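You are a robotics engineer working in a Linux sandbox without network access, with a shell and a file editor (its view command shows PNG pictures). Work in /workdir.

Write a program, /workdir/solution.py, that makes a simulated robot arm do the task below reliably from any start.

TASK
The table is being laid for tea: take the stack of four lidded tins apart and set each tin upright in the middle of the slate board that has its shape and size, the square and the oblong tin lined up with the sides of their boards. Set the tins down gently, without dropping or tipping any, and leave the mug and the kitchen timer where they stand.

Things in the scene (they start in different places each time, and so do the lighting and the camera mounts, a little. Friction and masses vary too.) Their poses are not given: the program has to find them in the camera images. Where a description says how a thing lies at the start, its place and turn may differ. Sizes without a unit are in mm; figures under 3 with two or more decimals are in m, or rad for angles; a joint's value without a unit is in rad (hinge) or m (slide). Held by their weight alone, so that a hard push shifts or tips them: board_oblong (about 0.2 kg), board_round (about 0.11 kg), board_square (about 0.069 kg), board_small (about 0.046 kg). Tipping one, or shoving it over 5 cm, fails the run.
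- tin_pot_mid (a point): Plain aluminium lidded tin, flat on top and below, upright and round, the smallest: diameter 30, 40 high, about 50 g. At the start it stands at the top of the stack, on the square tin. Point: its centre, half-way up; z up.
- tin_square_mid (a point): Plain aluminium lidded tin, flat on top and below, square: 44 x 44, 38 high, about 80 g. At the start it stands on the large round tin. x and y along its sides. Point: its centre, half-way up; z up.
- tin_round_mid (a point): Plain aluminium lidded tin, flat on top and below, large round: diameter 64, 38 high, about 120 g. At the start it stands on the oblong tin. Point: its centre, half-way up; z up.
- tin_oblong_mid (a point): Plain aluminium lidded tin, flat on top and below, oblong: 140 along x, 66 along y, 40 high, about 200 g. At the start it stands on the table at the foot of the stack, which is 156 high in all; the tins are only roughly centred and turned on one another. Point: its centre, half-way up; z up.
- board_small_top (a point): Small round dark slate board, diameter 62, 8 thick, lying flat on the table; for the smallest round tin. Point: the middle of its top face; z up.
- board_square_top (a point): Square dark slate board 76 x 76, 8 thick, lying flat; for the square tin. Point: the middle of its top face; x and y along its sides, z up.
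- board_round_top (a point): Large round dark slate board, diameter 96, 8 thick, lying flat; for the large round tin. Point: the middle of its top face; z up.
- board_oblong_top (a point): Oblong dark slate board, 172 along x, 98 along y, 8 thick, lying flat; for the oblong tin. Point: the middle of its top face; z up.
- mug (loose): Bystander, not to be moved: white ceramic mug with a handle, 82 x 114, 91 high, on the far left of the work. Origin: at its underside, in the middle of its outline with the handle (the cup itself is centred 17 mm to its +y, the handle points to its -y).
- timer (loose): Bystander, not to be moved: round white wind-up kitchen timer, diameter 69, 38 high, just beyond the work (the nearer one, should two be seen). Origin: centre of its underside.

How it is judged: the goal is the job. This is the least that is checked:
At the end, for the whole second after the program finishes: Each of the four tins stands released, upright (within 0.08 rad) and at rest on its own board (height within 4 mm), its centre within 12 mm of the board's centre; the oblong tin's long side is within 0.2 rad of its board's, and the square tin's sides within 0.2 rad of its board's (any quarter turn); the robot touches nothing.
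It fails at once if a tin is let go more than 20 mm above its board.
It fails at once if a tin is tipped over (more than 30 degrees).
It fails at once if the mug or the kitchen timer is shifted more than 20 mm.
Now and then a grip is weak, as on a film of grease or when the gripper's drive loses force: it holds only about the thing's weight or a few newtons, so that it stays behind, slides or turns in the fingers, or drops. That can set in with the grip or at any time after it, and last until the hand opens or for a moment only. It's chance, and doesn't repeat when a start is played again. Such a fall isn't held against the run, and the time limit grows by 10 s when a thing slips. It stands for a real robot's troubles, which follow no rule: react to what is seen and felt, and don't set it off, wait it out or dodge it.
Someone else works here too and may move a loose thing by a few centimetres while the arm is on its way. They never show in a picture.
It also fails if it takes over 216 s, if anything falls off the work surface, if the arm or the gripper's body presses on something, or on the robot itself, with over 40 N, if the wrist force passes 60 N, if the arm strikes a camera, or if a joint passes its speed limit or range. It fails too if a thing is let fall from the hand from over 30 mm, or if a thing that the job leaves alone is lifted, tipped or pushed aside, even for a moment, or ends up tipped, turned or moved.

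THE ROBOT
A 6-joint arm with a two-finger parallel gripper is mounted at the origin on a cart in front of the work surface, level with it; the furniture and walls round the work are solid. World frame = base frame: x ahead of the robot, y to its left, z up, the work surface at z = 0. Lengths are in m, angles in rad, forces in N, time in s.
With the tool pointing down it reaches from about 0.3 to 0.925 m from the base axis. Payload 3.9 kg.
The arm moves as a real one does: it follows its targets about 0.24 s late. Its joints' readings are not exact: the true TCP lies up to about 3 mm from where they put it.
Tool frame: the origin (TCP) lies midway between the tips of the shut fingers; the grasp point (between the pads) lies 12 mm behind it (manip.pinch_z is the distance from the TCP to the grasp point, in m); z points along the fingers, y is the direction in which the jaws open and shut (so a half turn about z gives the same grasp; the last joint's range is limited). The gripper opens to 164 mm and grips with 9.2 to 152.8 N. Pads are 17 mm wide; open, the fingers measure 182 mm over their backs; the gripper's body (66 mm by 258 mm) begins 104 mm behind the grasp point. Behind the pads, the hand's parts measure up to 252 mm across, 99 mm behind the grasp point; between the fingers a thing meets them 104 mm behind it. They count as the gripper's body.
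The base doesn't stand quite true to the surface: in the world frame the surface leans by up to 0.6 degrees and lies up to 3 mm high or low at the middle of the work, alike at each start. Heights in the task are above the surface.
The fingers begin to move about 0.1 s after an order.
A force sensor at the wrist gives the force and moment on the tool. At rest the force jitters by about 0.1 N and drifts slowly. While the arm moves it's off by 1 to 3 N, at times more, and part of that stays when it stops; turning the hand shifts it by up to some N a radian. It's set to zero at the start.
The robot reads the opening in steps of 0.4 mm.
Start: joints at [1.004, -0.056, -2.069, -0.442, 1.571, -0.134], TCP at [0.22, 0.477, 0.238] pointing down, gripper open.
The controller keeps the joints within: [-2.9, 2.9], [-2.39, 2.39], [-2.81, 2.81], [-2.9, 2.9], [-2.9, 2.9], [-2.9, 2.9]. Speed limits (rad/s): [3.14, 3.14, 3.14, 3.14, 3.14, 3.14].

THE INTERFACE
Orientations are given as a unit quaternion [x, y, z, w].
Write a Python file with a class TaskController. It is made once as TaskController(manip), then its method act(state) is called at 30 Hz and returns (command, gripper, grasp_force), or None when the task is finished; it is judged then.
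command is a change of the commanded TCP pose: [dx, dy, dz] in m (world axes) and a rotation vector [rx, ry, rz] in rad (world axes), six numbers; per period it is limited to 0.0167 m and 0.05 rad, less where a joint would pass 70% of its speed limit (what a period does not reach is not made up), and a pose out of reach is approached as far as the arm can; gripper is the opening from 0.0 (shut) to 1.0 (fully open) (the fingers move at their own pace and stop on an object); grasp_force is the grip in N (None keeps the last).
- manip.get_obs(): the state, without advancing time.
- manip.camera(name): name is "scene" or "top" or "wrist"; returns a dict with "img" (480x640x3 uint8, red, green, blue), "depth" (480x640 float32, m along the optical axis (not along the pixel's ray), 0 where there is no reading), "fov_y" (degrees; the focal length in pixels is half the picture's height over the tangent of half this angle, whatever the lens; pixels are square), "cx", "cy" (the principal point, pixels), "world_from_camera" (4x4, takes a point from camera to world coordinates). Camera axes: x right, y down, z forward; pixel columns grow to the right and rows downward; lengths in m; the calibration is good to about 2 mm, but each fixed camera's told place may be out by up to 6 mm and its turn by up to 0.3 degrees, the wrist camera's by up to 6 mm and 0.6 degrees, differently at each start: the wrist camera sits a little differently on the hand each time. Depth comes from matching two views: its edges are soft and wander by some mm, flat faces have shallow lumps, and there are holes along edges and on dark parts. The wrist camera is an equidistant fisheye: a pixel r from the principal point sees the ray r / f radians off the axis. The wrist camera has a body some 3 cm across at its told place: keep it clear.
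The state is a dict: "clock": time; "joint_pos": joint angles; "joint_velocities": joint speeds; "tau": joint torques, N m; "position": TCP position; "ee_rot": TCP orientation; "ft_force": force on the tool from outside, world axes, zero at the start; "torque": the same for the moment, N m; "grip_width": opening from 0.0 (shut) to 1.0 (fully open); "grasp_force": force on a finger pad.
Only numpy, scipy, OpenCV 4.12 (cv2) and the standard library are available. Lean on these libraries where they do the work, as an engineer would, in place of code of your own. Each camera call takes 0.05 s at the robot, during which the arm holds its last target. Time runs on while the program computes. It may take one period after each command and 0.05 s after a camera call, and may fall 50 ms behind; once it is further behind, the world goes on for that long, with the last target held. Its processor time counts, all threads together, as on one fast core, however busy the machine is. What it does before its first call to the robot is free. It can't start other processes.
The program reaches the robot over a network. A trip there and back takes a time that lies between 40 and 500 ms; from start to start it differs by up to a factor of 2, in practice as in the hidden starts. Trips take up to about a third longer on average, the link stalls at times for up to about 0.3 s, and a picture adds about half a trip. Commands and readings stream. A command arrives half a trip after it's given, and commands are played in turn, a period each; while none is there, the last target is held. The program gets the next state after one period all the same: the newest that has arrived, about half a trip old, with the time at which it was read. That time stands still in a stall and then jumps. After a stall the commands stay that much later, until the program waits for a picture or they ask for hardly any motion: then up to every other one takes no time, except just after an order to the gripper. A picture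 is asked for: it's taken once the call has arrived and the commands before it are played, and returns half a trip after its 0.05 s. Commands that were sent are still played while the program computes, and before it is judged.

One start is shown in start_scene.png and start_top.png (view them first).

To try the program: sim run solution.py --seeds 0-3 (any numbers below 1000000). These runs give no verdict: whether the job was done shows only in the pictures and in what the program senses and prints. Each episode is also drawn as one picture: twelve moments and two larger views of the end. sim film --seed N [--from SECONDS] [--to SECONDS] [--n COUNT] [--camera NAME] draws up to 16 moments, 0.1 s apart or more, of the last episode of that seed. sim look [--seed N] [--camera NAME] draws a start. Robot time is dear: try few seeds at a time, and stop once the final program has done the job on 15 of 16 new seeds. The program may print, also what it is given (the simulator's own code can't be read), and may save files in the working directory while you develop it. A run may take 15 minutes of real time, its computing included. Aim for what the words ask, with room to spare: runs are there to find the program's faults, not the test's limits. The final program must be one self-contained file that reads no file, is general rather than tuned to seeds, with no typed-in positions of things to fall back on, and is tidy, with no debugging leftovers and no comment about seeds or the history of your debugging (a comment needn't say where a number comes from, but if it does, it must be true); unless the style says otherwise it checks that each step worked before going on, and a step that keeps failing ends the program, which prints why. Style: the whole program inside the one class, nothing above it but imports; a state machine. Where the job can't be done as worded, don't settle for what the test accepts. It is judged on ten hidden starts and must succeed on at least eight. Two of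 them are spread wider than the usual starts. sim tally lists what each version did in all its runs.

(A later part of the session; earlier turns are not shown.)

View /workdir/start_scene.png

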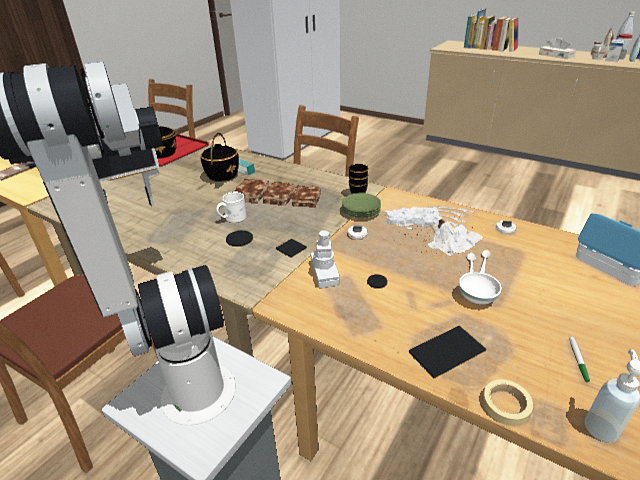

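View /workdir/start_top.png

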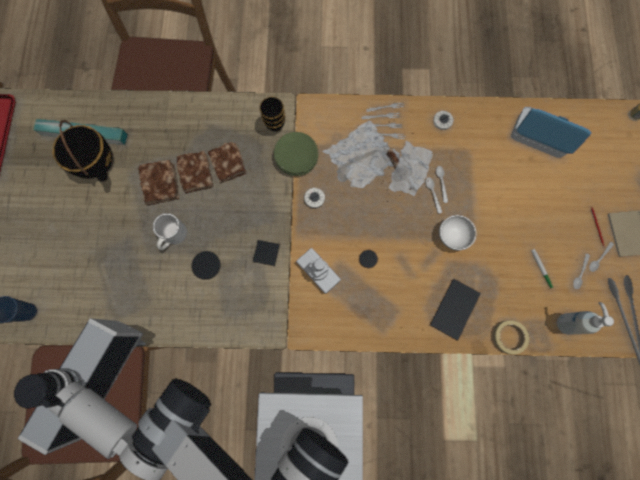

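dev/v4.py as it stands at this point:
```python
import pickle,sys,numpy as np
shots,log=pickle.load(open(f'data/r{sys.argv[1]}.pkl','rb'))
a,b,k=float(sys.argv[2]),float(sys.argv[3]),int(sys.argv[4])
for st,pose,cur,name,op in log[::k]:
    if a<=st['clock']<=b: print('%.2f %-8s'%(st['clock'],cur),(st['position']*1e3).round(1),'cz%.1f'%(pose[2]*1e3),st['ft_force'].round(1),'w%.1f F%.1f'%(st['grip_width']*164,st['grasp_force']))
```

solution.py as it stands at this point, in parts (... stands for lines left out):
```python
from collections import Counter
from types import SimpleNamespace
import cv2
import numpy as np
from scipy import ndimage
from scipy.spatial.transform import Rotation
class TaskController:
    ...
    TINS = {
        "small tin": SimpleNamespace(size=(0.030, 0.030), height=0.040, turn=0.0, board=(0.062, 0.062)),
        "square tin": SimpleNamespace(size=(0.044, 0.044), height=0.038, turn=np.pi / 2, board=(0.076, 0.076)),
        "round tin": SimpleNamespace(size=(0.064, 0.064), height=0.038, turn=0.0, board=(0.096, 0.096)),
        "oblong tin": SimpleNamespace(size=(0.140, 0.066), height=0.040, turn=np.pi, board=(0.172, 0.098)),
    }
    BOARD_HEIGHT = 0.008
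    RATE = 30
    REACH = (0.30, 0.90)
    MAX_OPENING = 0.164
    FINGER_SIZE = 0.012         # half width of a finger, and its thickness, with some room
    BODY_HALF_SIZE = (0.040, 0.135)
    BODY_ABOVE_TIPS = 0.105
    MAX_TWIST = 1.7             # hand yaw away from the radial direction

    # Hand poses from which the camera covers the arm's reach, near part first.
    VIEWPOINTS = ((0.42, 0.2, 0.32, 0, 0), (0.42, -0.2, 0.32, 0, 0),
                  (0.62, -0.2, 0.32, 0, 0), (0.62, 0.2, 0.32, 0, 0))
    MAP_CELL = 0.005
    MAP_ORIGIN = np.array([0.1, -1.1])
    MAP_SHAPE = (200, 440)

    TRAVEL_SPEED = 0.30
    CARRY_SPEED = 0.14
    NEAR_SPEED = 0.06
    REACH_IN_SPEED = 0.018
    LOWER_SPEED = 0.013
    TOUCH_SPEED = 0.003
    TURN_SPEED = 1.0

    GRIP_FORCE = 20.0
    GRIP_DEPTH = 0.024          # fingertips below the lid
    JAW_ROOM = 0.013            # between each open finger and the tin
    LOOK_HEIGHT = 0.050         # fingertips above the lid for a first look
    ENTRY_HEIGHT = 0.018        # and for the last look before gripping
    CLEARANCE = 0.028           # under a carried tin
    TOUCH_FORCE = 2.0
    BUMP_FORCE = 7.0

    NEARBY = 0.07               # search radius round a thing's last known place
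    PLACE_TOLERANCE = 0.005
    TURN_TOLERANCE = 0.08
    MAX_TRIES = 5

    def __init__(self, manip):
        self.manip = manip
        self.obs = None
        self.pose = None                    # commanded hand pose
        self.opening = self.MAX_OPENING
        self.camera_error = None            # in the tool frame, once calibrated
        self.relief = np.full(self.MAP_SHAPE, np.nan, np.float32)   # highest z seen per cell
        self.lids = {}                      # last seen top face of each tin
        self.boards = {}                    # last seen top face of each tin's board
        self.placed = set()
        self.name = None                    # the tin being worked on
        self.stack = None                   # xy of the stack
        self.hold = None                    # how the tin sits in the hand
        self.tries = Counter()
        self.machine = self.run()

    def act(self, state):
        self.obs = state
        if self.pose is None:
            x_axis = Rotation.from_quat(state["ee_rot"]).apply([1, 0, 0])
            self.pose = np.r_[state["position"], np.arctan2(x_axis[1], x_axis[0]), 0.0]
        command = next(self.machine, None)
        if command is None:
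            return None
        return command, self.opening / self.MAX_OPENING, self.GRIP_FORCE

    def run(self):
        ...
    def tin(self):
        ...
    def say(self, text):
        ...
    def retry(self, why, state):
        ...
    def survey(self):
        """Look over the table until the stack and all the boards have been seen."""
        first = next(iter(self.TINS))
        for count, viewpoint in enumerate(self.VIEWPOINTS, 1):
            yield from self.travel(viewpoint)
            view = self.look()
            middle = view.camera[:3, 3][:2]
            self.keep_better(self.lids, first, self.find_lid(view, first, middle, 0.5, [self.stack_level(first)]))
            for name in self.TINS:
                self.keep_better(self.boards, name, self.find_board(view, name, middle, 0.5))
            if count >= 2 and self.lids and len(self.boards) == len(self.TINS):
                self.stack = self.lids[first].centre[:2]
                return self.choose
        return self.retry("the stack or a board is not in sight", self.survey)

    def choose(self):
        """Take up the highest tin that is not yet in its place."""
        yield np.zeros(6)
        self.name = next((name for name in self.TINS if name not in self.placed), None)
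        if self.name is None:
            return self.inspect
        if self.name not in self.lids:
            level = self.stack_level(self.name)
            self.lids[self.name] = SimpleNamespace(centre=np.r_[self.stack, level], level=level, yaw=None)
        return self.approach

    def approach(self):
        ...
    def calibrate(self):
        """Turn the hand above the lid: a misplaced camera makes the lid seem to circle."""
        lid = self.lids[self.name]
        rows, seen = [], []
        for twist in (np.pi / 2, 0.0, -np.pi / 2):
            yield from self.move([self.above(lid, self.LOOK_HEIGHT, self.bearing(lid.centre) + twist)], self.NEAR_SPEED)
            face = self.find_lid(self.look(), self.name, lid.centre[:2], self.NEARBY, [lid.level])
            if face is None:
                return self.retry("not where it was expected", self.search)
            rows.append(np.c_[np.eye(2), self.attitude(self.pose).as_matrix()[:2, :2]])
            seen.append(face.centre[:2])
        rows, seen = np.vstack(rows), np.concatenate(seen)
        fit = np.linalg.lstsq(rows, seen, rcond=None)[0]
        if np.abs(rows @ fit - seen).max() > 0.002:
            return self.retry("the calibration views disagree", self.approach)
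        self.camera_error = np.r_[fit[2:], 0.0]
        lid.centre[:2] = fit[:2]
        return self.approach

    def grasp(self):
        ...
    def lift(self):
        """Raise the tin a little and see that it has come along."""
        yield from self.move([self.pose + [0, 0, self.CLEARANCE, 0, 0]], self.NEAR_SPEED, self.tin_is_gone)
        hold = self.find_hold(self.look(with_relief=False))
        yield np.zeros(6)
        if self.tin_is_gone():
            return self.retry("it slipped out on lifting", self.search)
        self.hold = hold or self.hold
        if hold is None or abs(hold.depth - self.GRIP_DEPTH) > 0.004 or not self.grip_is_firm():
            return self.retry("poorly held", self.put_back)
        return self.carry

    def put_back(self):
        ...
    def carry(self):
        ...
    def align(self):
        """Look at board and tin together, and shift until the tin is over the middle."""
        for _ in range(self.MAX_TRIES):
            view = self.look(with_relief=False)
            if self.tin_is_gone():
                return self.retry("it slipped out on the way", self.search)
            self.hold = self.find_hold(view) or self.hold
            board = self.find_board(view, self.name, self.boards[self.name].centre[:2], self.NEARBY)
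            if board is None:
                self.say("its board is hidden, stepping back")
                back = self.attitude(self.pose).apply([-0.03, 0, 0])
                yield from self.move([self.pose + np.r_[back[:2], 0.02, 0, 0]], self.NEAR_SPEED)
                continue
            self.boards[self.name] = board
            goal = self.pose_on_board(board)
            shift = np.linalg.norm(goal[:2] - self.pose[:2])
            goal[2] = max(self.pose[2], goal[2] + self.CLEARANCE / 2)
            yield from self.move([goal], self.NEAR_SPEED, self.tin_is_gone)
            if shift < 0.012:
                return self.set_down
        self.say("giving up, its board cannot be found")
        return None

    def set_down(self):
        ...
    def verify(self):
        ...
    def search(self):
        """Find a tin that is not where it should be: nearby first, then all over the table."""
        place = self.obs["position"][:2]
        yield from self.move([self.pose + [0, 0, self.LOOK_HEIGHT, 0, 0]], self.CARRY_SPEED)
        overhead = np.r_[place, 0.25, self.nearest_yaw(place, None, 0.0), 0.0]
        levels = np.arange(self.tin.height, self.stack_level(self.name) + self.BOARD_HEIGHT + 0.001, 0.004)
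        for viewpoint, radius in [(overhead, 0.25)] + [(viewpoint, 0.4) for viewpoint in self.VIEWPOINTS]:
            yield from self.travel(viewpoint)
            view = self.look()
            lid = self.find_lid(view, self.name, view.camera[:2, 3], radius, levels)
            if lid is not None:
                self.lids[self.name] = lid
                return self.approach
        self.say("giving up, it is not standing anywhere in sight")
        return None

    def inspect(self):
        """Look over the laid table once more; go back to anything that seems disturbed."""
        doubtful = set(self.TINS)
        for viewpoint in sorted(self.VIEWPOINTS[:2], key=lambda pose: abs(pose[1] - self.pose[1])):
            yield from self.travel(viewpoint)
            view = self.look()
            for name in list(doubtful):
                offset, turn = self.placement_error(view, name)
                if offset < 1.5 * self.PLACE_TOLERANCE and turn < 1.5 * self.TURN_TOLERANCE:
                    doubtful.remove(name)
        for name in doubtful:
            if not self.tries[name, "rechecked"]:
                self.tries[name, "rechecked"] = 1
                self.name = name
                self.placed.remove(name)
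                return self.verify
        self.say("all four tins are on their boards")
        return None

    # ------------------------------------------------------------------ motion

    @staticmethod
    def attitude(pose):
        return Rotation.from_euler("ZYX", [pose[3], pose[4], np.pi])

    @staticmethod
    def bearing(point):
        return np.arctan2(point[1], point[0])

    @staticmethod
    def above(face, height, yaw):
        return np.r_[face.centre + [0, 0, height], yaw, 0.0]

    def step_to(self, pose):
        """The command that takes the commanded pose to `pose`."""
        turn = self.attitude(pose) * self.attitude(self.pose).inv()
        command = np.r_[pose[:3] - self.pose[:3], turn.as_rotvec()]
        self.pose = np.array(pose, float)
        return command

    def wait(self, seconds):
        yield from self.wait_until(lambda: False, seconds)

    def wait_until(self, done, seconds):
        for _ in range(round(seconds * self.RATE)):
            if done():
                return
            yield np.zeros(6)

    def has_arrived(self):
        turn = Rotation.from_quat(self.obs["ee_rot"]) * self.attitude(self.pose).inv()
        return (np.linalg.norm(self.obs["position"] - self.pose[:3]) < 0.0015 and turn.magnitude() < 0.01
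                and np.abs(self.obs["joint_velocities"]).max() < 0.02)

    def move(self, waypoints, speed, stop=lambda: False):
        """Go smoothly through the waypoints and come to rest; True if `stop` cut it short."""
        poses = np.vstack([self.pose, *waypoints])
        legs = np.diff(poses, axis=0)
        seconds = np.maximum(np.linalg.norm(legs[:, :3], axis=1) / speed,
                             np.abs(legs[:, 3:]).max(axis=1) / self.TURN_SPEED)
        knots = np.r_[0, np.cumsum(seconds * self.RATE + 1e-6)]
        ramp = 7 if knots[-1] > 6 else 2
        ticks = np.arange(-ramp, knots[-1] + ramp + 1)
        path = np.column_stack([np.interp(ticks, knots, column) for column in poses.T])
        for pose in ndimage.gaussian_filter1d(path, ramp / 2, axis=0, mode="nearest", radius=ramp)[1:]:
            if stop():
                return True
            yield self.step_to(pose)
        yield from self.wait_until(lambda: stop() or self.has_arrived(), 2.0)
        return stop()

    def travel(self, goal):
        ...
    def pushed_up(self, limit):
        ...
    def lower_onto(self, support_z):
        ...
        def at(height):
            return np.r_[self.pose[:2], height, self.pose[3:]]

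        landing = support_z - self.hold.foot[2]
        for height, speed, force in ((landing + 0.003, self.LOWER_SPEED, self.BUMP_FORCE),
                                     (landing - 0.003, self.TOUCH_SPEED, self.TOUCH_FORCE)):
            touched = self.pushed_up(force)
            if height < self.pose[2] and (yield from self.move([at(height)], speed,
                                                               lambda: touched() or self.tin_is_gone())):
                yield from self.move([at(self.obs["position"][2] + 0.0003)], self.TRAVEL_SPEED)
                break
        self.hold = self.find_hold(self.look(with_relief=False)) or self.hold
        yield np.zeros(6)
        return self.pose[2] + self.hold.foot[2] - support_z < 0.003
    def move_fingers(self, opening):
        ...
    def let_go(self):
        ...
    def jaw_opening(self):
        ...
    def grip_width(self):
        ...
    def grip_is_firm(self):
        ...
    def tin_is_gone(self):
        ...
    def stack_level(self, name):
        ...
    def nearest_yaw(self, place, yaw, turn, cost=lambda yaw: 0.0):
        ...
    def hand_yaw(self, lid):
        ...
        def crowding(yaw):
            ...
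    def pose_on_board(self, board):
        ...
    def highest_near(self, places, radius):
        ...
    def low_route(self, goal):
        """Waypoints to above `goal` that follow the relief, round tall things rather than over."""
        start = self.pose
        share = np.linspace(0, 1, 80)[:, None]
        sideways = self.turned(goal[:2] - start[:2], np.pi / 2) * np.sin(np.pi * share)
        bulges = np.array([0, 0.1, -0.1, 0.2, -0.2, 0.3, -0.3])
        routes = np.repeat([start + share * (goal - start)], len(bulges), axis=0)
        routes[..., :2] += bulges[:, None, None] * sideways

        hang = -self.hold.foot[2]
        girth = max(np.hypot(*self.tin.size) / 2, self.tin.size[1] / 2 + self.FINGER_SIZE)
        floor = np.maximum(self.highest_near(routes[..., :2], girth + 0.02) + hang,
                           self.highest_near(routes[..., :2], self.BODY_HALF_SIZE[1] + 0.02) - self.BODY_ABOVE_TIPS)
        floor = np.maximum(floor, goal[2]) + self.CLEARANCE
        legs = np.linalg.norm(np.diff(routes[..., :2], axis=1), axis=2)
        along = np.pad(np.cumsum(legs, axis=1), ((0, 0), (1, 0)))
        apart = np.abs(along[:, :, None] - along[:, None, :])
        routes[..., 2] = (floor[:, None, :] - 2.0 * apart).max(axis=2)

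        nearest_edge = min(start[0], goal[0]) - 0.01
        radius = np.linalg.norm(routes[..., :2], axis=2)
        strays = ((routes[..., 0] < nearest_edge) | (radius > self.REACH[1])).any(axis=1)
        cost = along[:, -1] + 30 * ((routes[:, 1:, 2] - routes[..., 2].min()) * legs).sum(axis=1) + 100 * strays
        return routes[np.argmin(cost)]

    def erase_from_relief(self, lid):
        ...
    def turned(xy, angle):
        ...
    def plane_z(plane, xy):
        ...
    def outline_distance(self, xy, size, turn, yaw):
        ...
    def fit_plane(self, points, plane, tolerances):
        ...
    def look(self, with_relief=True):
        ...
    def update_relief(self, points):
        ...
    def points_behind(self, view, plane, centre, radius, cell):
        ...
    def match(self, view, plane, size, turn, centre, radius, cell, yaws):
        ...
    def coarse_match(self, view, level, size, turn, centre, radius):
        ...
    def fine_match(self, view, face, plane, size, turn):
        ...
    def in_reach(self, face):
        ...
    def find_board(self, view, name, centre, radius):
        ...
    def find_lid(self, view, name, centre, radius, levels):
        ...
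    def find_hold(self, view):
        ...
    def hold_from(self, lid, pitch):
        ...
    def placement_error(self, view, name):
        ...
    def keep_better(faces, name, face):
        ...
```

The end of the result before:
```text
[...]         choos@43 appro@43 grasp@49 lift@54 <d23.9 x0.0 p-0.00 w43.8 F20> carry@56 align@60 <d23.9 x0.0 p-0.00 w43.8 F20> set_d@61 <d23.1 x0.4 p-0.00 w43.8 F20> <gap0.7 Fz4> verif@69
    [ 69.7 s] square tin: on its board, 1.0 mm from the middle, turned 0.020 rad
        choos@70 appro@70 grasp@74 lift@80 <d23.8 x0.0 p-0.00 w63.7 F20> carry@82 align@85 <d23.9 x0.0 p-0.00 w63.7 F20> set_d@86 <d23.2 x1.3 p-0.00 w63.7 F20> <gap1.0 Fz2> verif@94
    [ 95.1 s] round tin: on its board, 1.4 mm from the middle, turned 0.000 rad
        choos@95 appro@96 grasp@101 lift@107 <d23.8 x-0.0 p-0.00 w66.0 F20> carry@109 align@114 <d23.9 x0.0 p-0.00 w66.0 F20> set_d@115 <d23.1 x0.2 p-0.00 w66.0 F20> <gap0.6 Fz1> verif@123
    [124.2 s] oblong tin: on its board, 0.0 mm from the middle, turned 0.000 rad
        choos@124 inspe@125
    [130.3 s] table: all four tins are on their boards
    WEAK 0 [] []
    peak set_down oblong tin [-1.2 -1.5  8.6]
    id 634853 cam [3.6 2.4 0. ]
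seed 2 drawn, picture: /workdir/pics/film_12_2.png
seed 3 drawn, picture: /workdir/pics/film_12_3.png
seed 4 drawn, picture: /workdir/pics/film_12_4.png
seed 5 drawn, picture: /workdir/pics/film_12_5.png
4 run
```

```bash
cd /workdir; rm -f data/r*.pkl; python3 - <<'E'
w=open('dev/wrap.txt').read()
w=w.replace("s.shots.append((c,","s.shots.append(({**c,'img':None,'depth':(c['depth'].clip(0,3)*2e4).astype('u2')},")
w=w.replace("pickle.dump((s.shots,s.log)","pickle.dump((s.shots[-70:],s.log)")
w=w.replace("        return r\n","""        if r is not None and INJ:
            key=(s.name,s.cur); s.n=s.n+1 if key==getattr(s,'key',0) else 0; s.key=key
            if not hasattr(s,'plan'): s.plan=dict(INJ); s.left=0
            if key in s.plan and s.n==s.plan[key]: del s.plan[key]; s.left=10; s.tr.append('[INJECT z%.0f]'%(st['position'][2]*1e3))
            if s.left: s.left-=1; r=(r[0],(s.tin.size[1]+.002)/.164,r[2])
        return r
""")
open('dev/wrap.txt','w').write(w)
E
cat > dev/go.sh <<'E'
cd /workdir; (cat solution.py dev/wrap.txt; echo "VERB=${2:-1}"; echo "INJ=${3:-None}") > dev/logged.py; sim run dev/logged.py --seeds $1
E
sim film --seed 2 --from 97 --to 106 --n 8 --camera wrist
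bash dev/go.sh 6-7 1 "{('small tin','carry'):75,('square tin','lift'):8,('round tin','carry'):55}"
```

```text
picture: /workdir/pics/part_0_2.png
seed 6: ran (160.25 s, 1.5 s of it while the program computed)
  peaks (forces smoothed over 0.04 s; joint_speed as a share of its limit): {'wrist_N': 9.21, 'joint_speed': 0.4}
  printed:
        surve@0 choos@5 appro@5 calib@8 appro@14 grasp@17 lift@22 <d23.9 x0.5 p-0.00 w29.4 F20> carry@23 [INJECT z52]
    [ 26.6 s] small tin: it slipped out on the way
        searc@27 appro@29 grasp@33 lift@38 <d23.8 x0.0 p-0.00 w29.4 F20> carry@40 align@41 <d24.1 x0.0 p-0.00 w29.4 F20> set_d@42 <d23.3 x-0.0 p-0.00 w29.4 F20> <gap0.6 Fz3> verif@49
    [ 49.6 s] small tin: on its board, 1.4 mm from the middle, turned 0.000 rad
        choos@50 appro@50 grasp@54 lift@59 [INJECT z90] <d7.2 x-1.0 p-0.00 w43.4 F20>
    [ 61.0 s] square tin: poorly held
        put_b@61 <d6.8 x-0.2 p-0.00 w43.4 F20> <gap0.1 Fz5> appro@67 grasp@69 lift@74 <d23.8 x0.0 p-0.00 w43.8 F20> carry@76 align@81 <d24.1 x0.0 p-0.00 w43.8 F20> set_d@82 <d23.1 x0.3 p-0.00 w43.8 F20> <gap0.4 Fz4> verif@89
    [ 89.1 s] square tin: on its board, 1.0 mm from the middle, turned 0.020 rad
        choos@89 appro@89 grasp@94 lift@99 <d23.7 x0.0 p-0.00 w63.7 F20> carry@101 [INJECT z66] align@103 <d-5.9 x-1.0 p-0.00 w66.0 F0> set_d@104 <d-5.7 x-1.0 p-0.00 w2.0 F0> <gap1.6 Fz-0>
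    [104.1 s] round tin: it slipped out over its board
        searc@104 appro@107 grasp@110 lift@115 <d23.7 x0.0 p-0.00 w63.7 F20> carry@117 align@118 <d24.0 x0.0 p-0.00 w63.7 F20> set_d@118 <d23.3 x0.3 p-0.00 w63.7 F20> <gap0.6 Fz3> verif@126
    [126.6 s] round tin: on its board, 1.0 mm from the middle, turned 0.000 rad
        choos@127 appro@127 grasp@131 lift@136 <d23.6 x0.0 p-0.00 w66.0 F20> carry@138 align@144 <d23.9 x0.0 p-0.00 w66.0 F20> set_d@145 <d23.1 x0.7 p-0.00 w66.0 F20> <gap0.6 Fz4> verif@152
    [152.8 s] oblong tin: on its board, 1.0 mm from the middle, turned 0.000 rad
        choos@153 inspe@153
    [158.4 s] table: all four tins are on their boards
    WEAK 40 [(26.1, 'carry', 'sma', 0.0), (26.1, 'carry', 'sma', 0.0), (26.1, 'carry', 'sma', 0.0)] [(103.8, 'set_down', 'rou', 0.0)]
    peak set_down oblong tin [-1.3 -0.8  7. ]
    id 465316 cam [-1.4  2.2  0. ]
seed 7: ran (165.5 s, 1.79 s of it while the program computed)
  peaks (forces smoothed over 0.04 s; joint_speed as a share of its limit): {'wrist_N': 11.15, 'joint_speed': 0.33}
  printed:
        surve@0 choos@5 appro@6 calib@8 appro@16 grasp@18 lift@23 <d23.9 x-0.0 p-0.00 w29.4 F20> carry@25 [INJECT z50]
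    [ 28.1 s] small tin: it slipped out on the way
        searc@28 appro@31 grasp@35 lift@40 <d23.9 x0.0 p-0.00 w29.4 F20> carry@42 align@45 <d23.9 x0.0 p-0.00 w29.4 F20> set_d@46 <d23.0 x0.1 p-0.00 w29.4 F20> <gap0.6 Fz3> verif@53
    [ 54.2 s] small tin: on its board, 0.0 mm from the middle, turned 0.000 rad
        choos@54 appro@55 grasp@60 lift@65 [INJECT z89] <d7.4 x-1.0 p-0.00 w43.8 F20>
    [ 67.2 s] square tin: poorly held
        put_b@67 <d6.8 x-0.7 p-0.00 w43.8 F20> <gap0.1 Fz5> appro@73 grasp@76 lift@82 <d23.9 x0.0 p-0.00 w43.8 F20> carry@83 align@86 <d24.0 x0.0 p-0.00 w43.8 F20> set_d@87 <d23.3 x0.1 p-0.00 w43.8 F20> <gap0.8 Fz3> verif@95
    [ 95.3 s] square tin: on its board, 0.0 mm from the middle, turned 0.020 rad
        choos@95 appro@96 grasp@99 lift@104 <d23.8 x0.0 p-0.00 w63.7 F20> carry@106 [INJECT z65] align@109 <None> set_d@109 <None> <gap30.4 Fz-0>
    [110.0 s] round tin: it slipped out over its board
        searc@110 appro@113 grasp@117 lift@122 <d23.9 x0.0 p-0.00 w63.7 F20> carry@123 align@125 <d24.0 x0.0 p-0.00 w63.7 F20> set_d@125 <d23.3 x0.1 p-0.00 w63.7 F20> <gap0.7 Fz4> verif@133
    [133.4 s] round tin: on its board, 0.0 mm from the middle, turned 0.000 rad
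        choos@133 appro@134 grasp@138 lift@143 <d23.8 x0.0 p-0.00 w66.0 F20> carry@145 align@149 <d21.5 x0.9 p-0.00 w66.0 F20> set_d@150 <d20.1 x1.3 p-0.00 w66.0 F20> <gap0.7 Fz1> verif@157
    [157.5 s] oblong tin: on its board, 1.0 mm from the middle, turned 0.000 rad
        choos@158 inspe@158
    [163.4 s] table: all four tins are on their boards
    WEAK 51 [(27.6, 'carry', 'sma', 7.6), (27.6, 'carry', 'sma', 0.0), (27.6, 'carry', 'sma', 0.0)] [(109.5, 'set_down', 'rou', 0.0)]
    peak set_down small tin [-1.3 -1.8  7.8]
    id 463923 cam [-1.5 -0.6  0. ]
seed 6 drawn, picture: /workdir/pics/film_14_6.png
seed 7 drawn, picture: /workdir/pics/film_14_7.png
2 run
```

View /workdir/pics/part_0_2.png

View /workdir/pics/film_14_7.png

```bash
cd /workdir; python3 dev/v4.py 463923 142 155 9
```

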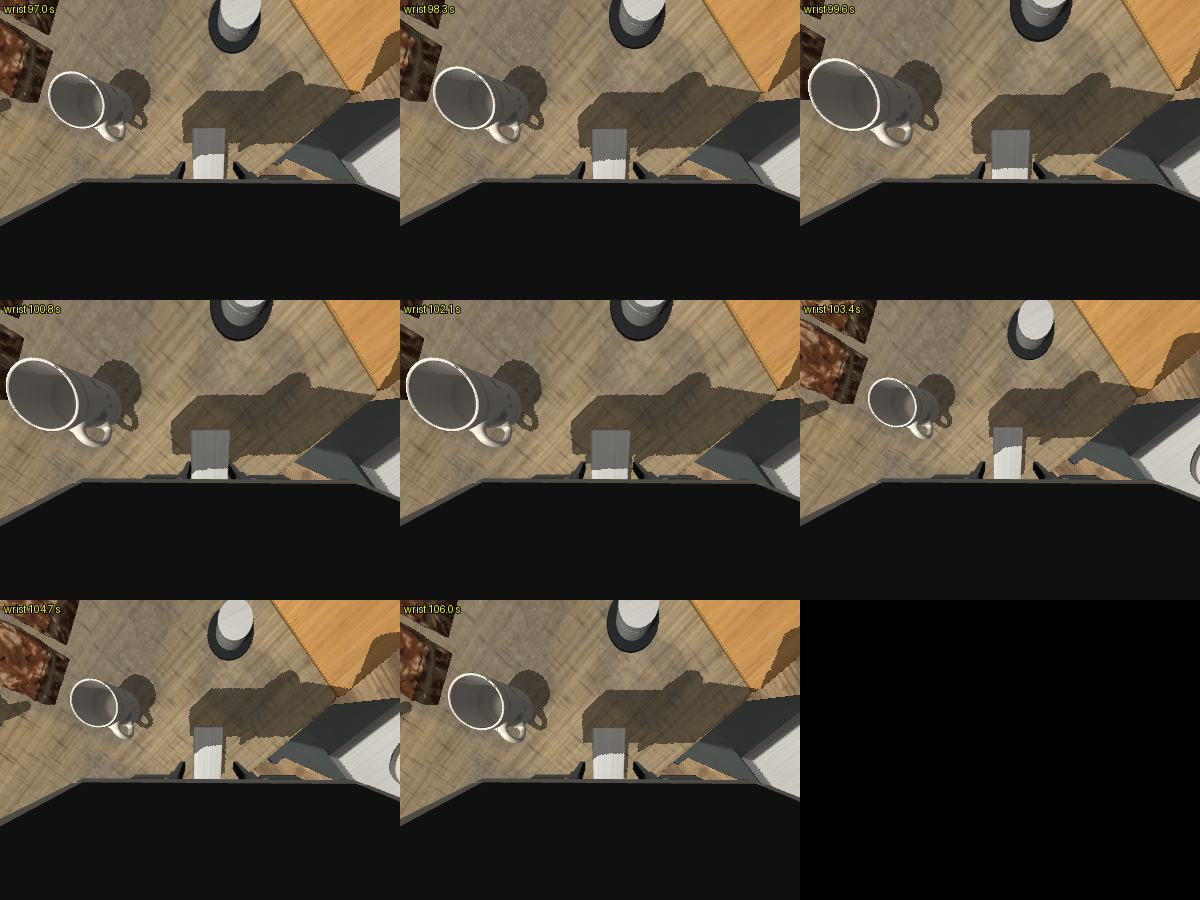

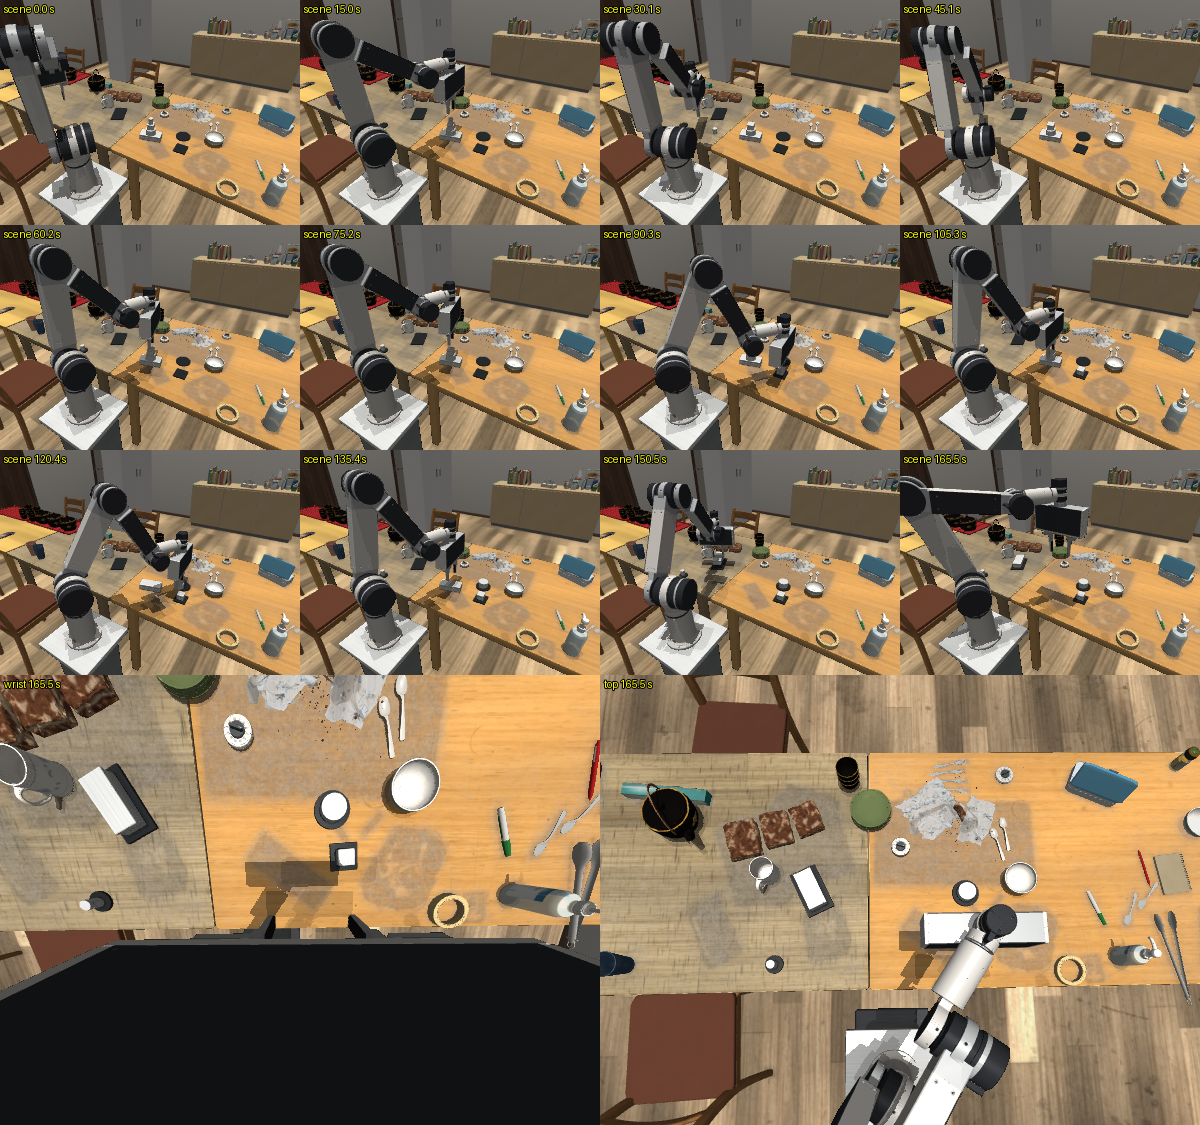

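```text
142.05 grasp    [499.6 -90.3  12.3] cz11.8 [-0.7 -0.4  0. ] w81.2 F0.0
142.35 grasp    [499.5 -90.3  12.3] cz11.8 [-0.6 -0.5  0. ] w69.2 F0.0
142.64 grasp    [499.5 -90.3  12.3] cz11.8 [-0.5 -0.6 -0.1] w66.0 F19.9
142.95 lift     [499.5 -90.3  12.3] cz14.4 [-0.6 -0.3 -0. ] w66.0 F19.9
143.25 lift     [499.4 -90.3  12.3] cz29.7 [-0.5 -0.6 -1.9] w66.0 F19.9
143.55 lift     [498.6 -90.   20.1] cz39.5 [-0.  -1.2 -2.1] w66.0 F19.9
143.85 lift     [499.6 -90.3  35. ] cz39.8 [-0.3 -1.  -2.2] w66.0 F19.9
144.14 lift     [499.5 -90.3  39.7] cz39.8 [-0.5 -0.4 -2.7] w66.0 F19.9
144.82 carry    [499.5 -90.3  40.3] cz45.1 [-0.4 -0.8 -2.4] w66.0 F19.9
145.12 carry    [499.6 -90.1  41.4] cz51.0 [-0.2 -1.  -2.5] w66.0 F19.9
145.43 carry    [504.5 -77.   48.8] cz51.0 [-1.6 -1.1 -1.3] w66.0 F19.9
145.73 carry    [517.5 -41.3  52.1] cz51.0 [ 0.2  0.4 -1.6] w66.0 F19.9
146.03 carry    [531.2  -2.   52.3] cz50.5 [ 0.2 -0.9 -2.8] w66.0 F19.9
146.32 carry    [544.7  36.5  52.3] cz48.8 [-0.3 -1.  -2.3] w66.0 F19.9
146.63 carry    [558.8  77.   50.9] cz49.7 [-0.3 -0.9 -3.5] w66.0 F19.9
146.93 carry    [572.7 116.4  50.7] cz50.2 [-0.4 -0.3 -2. ] w66.0 F19.9
147.23 carry    [586.5 156.   51.2] cz50.5 [ 0.2 -1.3 -2.7] w66.0 F19.9
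147.53 carry    [600.4 195.7  51.7] cz50.7 [ 0.6 -2.  -2.1] w66.0 F19.9
147.83 carry    [614.2 235.3  51.9] cz50.8 [-0.6 -0.  -3.7] w66.0 F19.9
148.13 carry    [626.5 270.8  52.1] cz50.8 [-0.1  0.2 -2.6] w66.0 F19.9
148.43 carry    [630.7 282.9  51.5] cz50.8 [-0.5 -0.7 -2.1] w66.0 F20.0
149.23 align    [631.2 284.2  51.3] cz50.8 [-0.1 -0.5 -2.1] w66.0 F20.0
149.53 align    [631.9 284.4  51.3] cz50.8 [ 0.  -0.6 -2. ] w66.0 F20.0
149.83 set_down [633.2 283.3  51.3] cz50.5 [ 0.2 -0.8 -1.9] w66.0 F20.0
150.13 set_down [633.4 282.9  51.2] cz47.4 [-0.2 -0.2 -2.1] w66.0 F20.0
150.43 set_down [633.7 283.   50. ] cz43.5 [ 0.4 -0.3 -2. ] w66.0 F20.0
150.73 set_down [633.8 283.1  46.5] cz39.6 [ 0.1 -0.3 -2.2] w66.0 F20.0
151.03 set_down [633.5 282.9  42.4] cz35.7 [-0.1 -0.6 -2.3] w66.0 F20.0
151.33 set_down [633.4 282.9  38.5] cz31.8 [ 0.  -0.6 -1.9] w66.0 F20.0
151.63 set_down [633.4 282.9  34.6] cz28.0 [ 0.2 -0.6 -2.2] w66.0 F20.0
151.93 set_down [633.4 282.9  30.7] cz26.5 [ 0.  -0.  -2.1] w66.0 F20.0
152.23 set_down [633.4 282.9  27.7] cz26.5 [-0.3 -0.5 -2.4] w66.0 F20.0
152.53 set_down [633.4 282.9  27.1] cz26.2 [-0.1 -0.1 -2.7] w66.0 F20.0
152.83 set_down [633.4 282.9  26.9] cz25.3 [-0.1 -0.1 -2.6] w66.0 F20.0
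153.13 set_down [633.4 282.9  26.3] cz24.4 [ 0.1 -0.4 -2.4] w66.0 F20.0
153.43 set_down [633.5 282.9  25.5] cz23.5 [ 0.1 -0.3 -1.5] w66.0 F20.0
153.72 set_down [633.8 283.1  25. ] cz25.6 [-0.3 -1.2  1.5] w66.0 F20.0
154.43 set_down [632.9 282.8  25.2] cz25.6 [ 0.3 -0.5 -1.5] w66.0 F20.0
154.72 set_down [633.1 282.9  25.8] cz25.6 [-0.3 -0.3 -0.1] w71.6 F0.0
```

```bash
cd /workdir; python3 - <<'E'
s=open('solution.py').read()
def rep(a,b,n=1):
    global s
    assert s.count(a)==n,(a,s.count(a)); s=s.replace(a,b)
def between(a,b,new):
    global s
    i=s.index(a); j=s.index(b,i); s=s[:i]+new+s[j:]
between("    # Hand poses from which","    MAP_CELL",'''    # Hand poses from which the camera covers the arm's reach; the first two see most of it.
    VIEWPOINTS = tuple((x, y, 0.32, 0.0, 0.0) for x, y in (
        (0.42, 0.2), (0.42, -0.2), (0.62, -0.2), (0.62, 0.2), (0.35, 0.4), (0.35, 0.0), (0.35, -0.4)))
''')
rep("# under a carried tin\n","# under a carried tin\n    BERTH = 0.030               # and beside it\n")
rep("girth + 0.02)","girth + self.BERTH)")
rep('''        floor = np.maximum(self.highest_near(routes[..., :2], girth + self.BERTH) + hang,
                           self.highest_near(routes[..., :2], self.BODY_HALF_SIZE[1] + 0.02) - self.BODY_ABOVE_TIPS)
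        floor = np.maximum(floor, goal[2]) + self.CLEARANCE
''','''        under_tin = self.highest_near(routes[..., :2], girth + self.BERTH)
        under_body = self.highest_near(routes[..., :2], self.BODY_HALF_SIZE[1] + self.BERTH)
        floor = np.maximum(under_tin + hang, under_body - self.BODY_ABOVE_TIPS).clip(goal[2]) + self.CLEARANCE
''')
rep("        self.placed = set()\n","        self.placed = set()\n        self.inspected = False\n")
between("            x_axis = Rotation","        command = next","            self.pose = self.measured_pose()\n")
rep('''        if self.name is None:
            return self.inspect
''','''        if self.name is None and self.inspected:
            self.say("all four tins are on their boards")
            return None
        if self.name is None:
            return self.inspect
        if self.inspected:
            return self.verify
''')
between("        for name in doubtful:\n","    # ------------------------------------------------------------------ motion",'''        self.placed -= doubtful
        self.inspected = True
        return self.choose

''')
rep("go back to anything that seems disturbed","whatever seems disturbed is verified again")
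rep('''    def step_to(self''','''    def measured_pose(self):
        yaw, pitch, _ = Rotation.from_quat(self.obs["ee_rot"]).as_euler("ZYX")
        bearing = self.bearing(self.obs["position"])
        return np.r_[self.obs["position"], np.unwrap([bearing, yaw])[1], pitch]

    def step_to(self''')
between("    def has_arrived","    def move(",'''    def is_still(self):
        return np.abs(self.obs["joint_velocities"]).max() < 0.02

    def is_within(self, distance, angle):
        error = self.measured_pose() - self.pose
        return np.linalg.norm(error[:3]) < distance and np.abs(error[3:]).max() < angle

''')
rep('''        yield from self.wait_until(lambda: stop() or self.has_arrived(), 2.0)
        return stop()
''','''        yield from self.wait_until(lambda: stop() or (self.is_still() and self.is_within(0.0015, 0.01)), 2.0)
        if stop():
            return True
        if self.is_still() and not self.is_within(0.005, 0.03):
            self.say("the arm fell short of its target")
            self.pose = self.measured_pose()
        return False
''')
rep('''        hold = self.find_hold(self.look(with_relief=False))
        yield np.zeros(6)
        if self.tin_is_gone():
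            return self.retry("it slipped out on lifting"''','''        hold = self.find_hold(self.look(with_relief=False))
        yield from self.next_reading()
        if self.tin_is_gone():
            return self.retry("it slipped out on lifting"''')
rep('''            view = self.look(with_relief=False)
            if self''','''            view = self.look(with_relief=False)
            yield from self.next_reading()
            if self''')
rep('''or self.hold
        yield np.zeros(6)
''','''or self.hold
        yield from self.next_reading()
''')
rep('''        yield np.zeros(6)
        self.name = next(''','''        yield from self.next_reading()
        self.name = next(''')
rep('''    def wait(self, seconds):''','''    def next_reading(self):
        yield np.zeros(6)

    def wait(self, seconds):''')
rep("view.camera[:3, 3][:2]","view.camera[:2, 3]")
rep('''            yield from self.move([self.above(lid, self.LOOK_HEIGHT, self.bearing(lid.centre) + twist)], self.NEAR_SPEED)
''','''            pose = self.above(lid, self.LOOK_HEIGHT, self.bearing(lid.centre) + twist)
            yield from self.move([pose], self.NEAR_SPEED)
''')
open('solution.py','w').write(s)
E
awk 'length>120' solution.py; bash dev/go.sh 8-9 0 "{('small tin','carry'):38,('square tin','carry'):36,('oblong tin','carry'):45}"
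```

```text
        self.lids[self.name] = SimpleNamespace(centre=board.centre + [0, 0, self.tin.height], level=level, yaw=board.yaw)
seed 8: ran (51.63 s, 3.27 s of it while the program computed)
  peaks (forces smoothed over 0.04 s; joint_speed as a share of its limit): {'wrist_N': 1.77, 'joint_speed': 0.39}
  printed:
        surve@0 choos@5 appro@6 calib@8 appro@15 grasp@17 lift@22 <d23.8 x0.0 p-0.00 w29.4 F20> carry@23 [INJECT z152]
    [ 25.6 s] small tin: it slipped out on the way
        searc@26
    [ 49.4 s] small tin: giving up, it is not standing anywhere in sight
    WEAK 16 [(25.1, 'carry', 'sma', 7.2), (25.1, 'carry', 'sma', 0.0), (25.1, 'carry', 'sma', 0.0)] [(25.6, 'carry', 'sma', 0.0)]
    peak search small tin [0.7 4.4 0.2]
    id 176383 cam [-2.8 -0.3  0. ]
seed 9: ran (176.61 s, 2.6 s of it while the program computed)
  peaks (forces smoothed over 0.04 s; joint_speed as a share of its limit): {'wrist_N': 10.83, 'joint_speed': 0.39}; upsets: ['board_oblong was moved 22 mm at 138.4 s']
  printed:
        surve@0 choos@5 appro@6 calib@8 appro@15 grasp@18 lift@23 <d23.6 x-1.0 p-0.00 w29.4 F20> carry@25 [INJECT z149]
    [ 26.8 s] small tin: it slipped out on the way
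    [ 51.9 s] small tin: on its board, 1.0 mm from the middle, turned 0.000 rad
        choos@52 appro@52 grasp@57
    [ 64.7 s] square tin: no firm grip
        appro@65 grasp@66 lift@71 <d23.7 x0.3 p-0.00 w43.8 F20> carry@73 [INJECT z120]
    [ 75.3 s] square tin: it slipped out on the way
    [101.0 s] square tin: on its board, 0.0 mm from the middle, turned 0.040 rad
    [124.0 s] round tin: on its board, 1.4 mm from the middle, turned 0.000 rad
        choos@124 appro@124 grasp@129 lift@134 <d23.5 x0.4 p-0.00 w66.0 F20> carry@136 [INJECT z54]
    [138.7 s] oblong tin: it slipped out on the way
        searc@139 appro@142 grasp@146 lift@151 <d23.5 x-0.9 p-0.00 w66.0 F20> carry@153 align@155 <d23.6 x-0.8 p-0.00 w66.0 F20>
    [155.6 s] oblong tin: its board is hidden, stepping back
    [169.0 s] oblong tin: on its board, 1.4 mm from the middle, turned 0.020 rad
        choos@169 inspe@170 choos@175
    [175.0 s] table: all four tins are on their boards
    WEAK 51 [(26.3, 'carry', 'sma', 0.0), (26.3, 'carry', 'sma', 0.0), (26.3, 'carry', 'sma', 0.0)] [(138.7, 'carry', 'obl', 0.0)]
    peak set_down small tin [-2.1  0.7  7.5]
    id 251112 cam [1.3 3.7 0. ]
seed 8 drawn, picture: /workdir/pics/film_16_8.png
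seed 9 drawn, picture: /workdir/pics/film_16_9.png
2 run
```

View /workdir/pics/film_16_8.png

View /workdir/pics/film_16_9.png

```bash
cd /workdir; python3 dev/v4.py 251112 60.5 64.5 6
```

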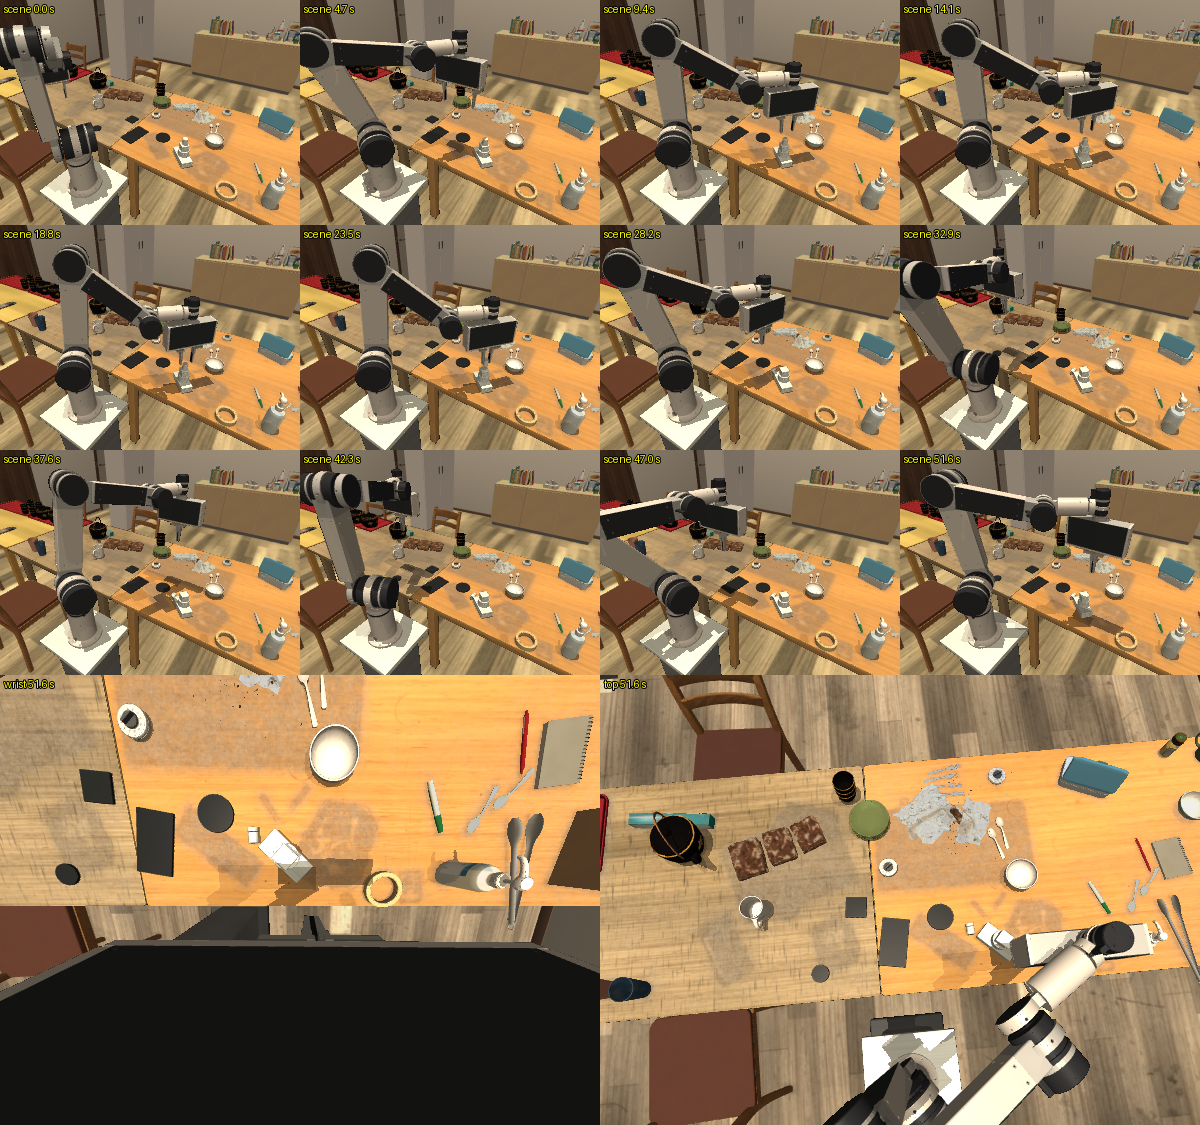

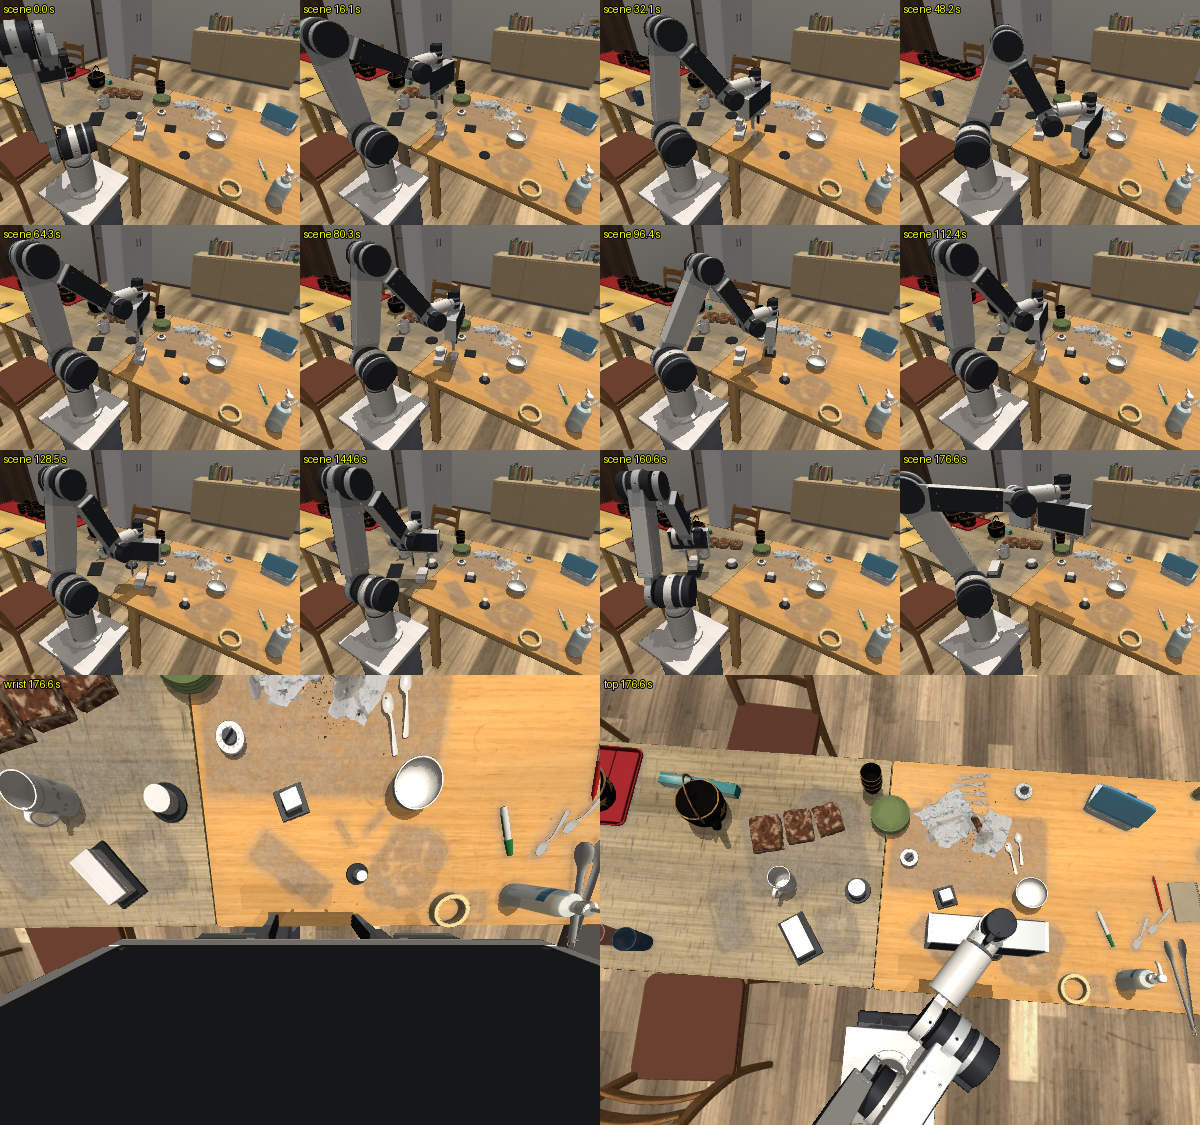

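```text
60.70 grasp    [489.2  -6.4  92.1] cz90.5 [-1.2 -0.4 -0.3] w70.0 F0.0
60.89 grasp    [489.3  -6.4  91.2] cz90.5 [-1.2 -0.2 -0.2] w70.0 F0.0
61.09 grasp    [489.3  -6.4  91. ] cz90.5 [-1.2 -0.4 -0. ] w70.0 F0.0
61.29 grasp    [489.2  -6.4  91. ] cz90.5 [-1.  -0.3 -0.2] w64.9 F0.0
61.49 grasp    [489.3  -6.4  91. ] cz90.5 [-1.1 -0.3 -0.2] w57.3 F0.0
61.69 grasp    [489.3  -6.3  91. ] cz90.5 [-1.  -0.4 -0.4] w49.3 F0.0
61.89 grasp    [489.3  -6.4  91. ] cz90.5 [-1.  -0.4 -0.4] w43.8 F19.9
62.10 grasp    [489.2  -6.4  91. ] cz90.5 [-0.9 -0.5 -0.3] w43.8 F7.6
62.30 grasp    [489.2  -6.4  91. ] cz90.5 [-0.9 -0.3 -0.3] w43.8 F7.5
62.49 grasp    [489.3  -6.3  91. ] cz90.5 [-1.  -0.7 -0.3] w43.8 F20.0
62.70 grasp    [489.3  -6.4  91. ] cz90.5 [-1.1 -0.4 -0.2] w50.5 F0.0
62.89 grasp    [489.3  -6.3  91. ] cz90.5 [-1.1 -0.6 -0.3] w58.1 F0.0
63.09 grasp    [489.2  -6.3  91. ] cz90.5 [-1.1 -0.5 -0.3] w65.6 F0.0
63.29 grasp    [489.3  -6.3  91. ] cz94.5 [-1.1 -0.4 -0.3] w70.0 F0.0
63.49 grasp    [489.3  -6.3  91. ] cz114.1 [-1.1 -0.4 -0.3] w70.0 F0.0
63.69 grasp    [488.   -6.2  92.9] cz141.5 [-1.  -0.4 -0.8] w70.0 F0.0
63.90 grasp    [488.9  -6.3 109.3] cz160.8 [-0.9  0.1 -0.7] w70.0 F0.0
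64.09 grasp    [489.3  -6.4 132.5] cz164.5 [-0.5  0.3  0.3] w70.0 F0.0
64.30 grasp    [489.4  -6.4 154.3] cz164.5 [-1.8  0.1  0.5] w70.0 F0.0
64.50 grasp    [489.2  -6.3 162.6] cz164.5 [-0.8 -0.6 -0.5] w70.0 F0.0
```

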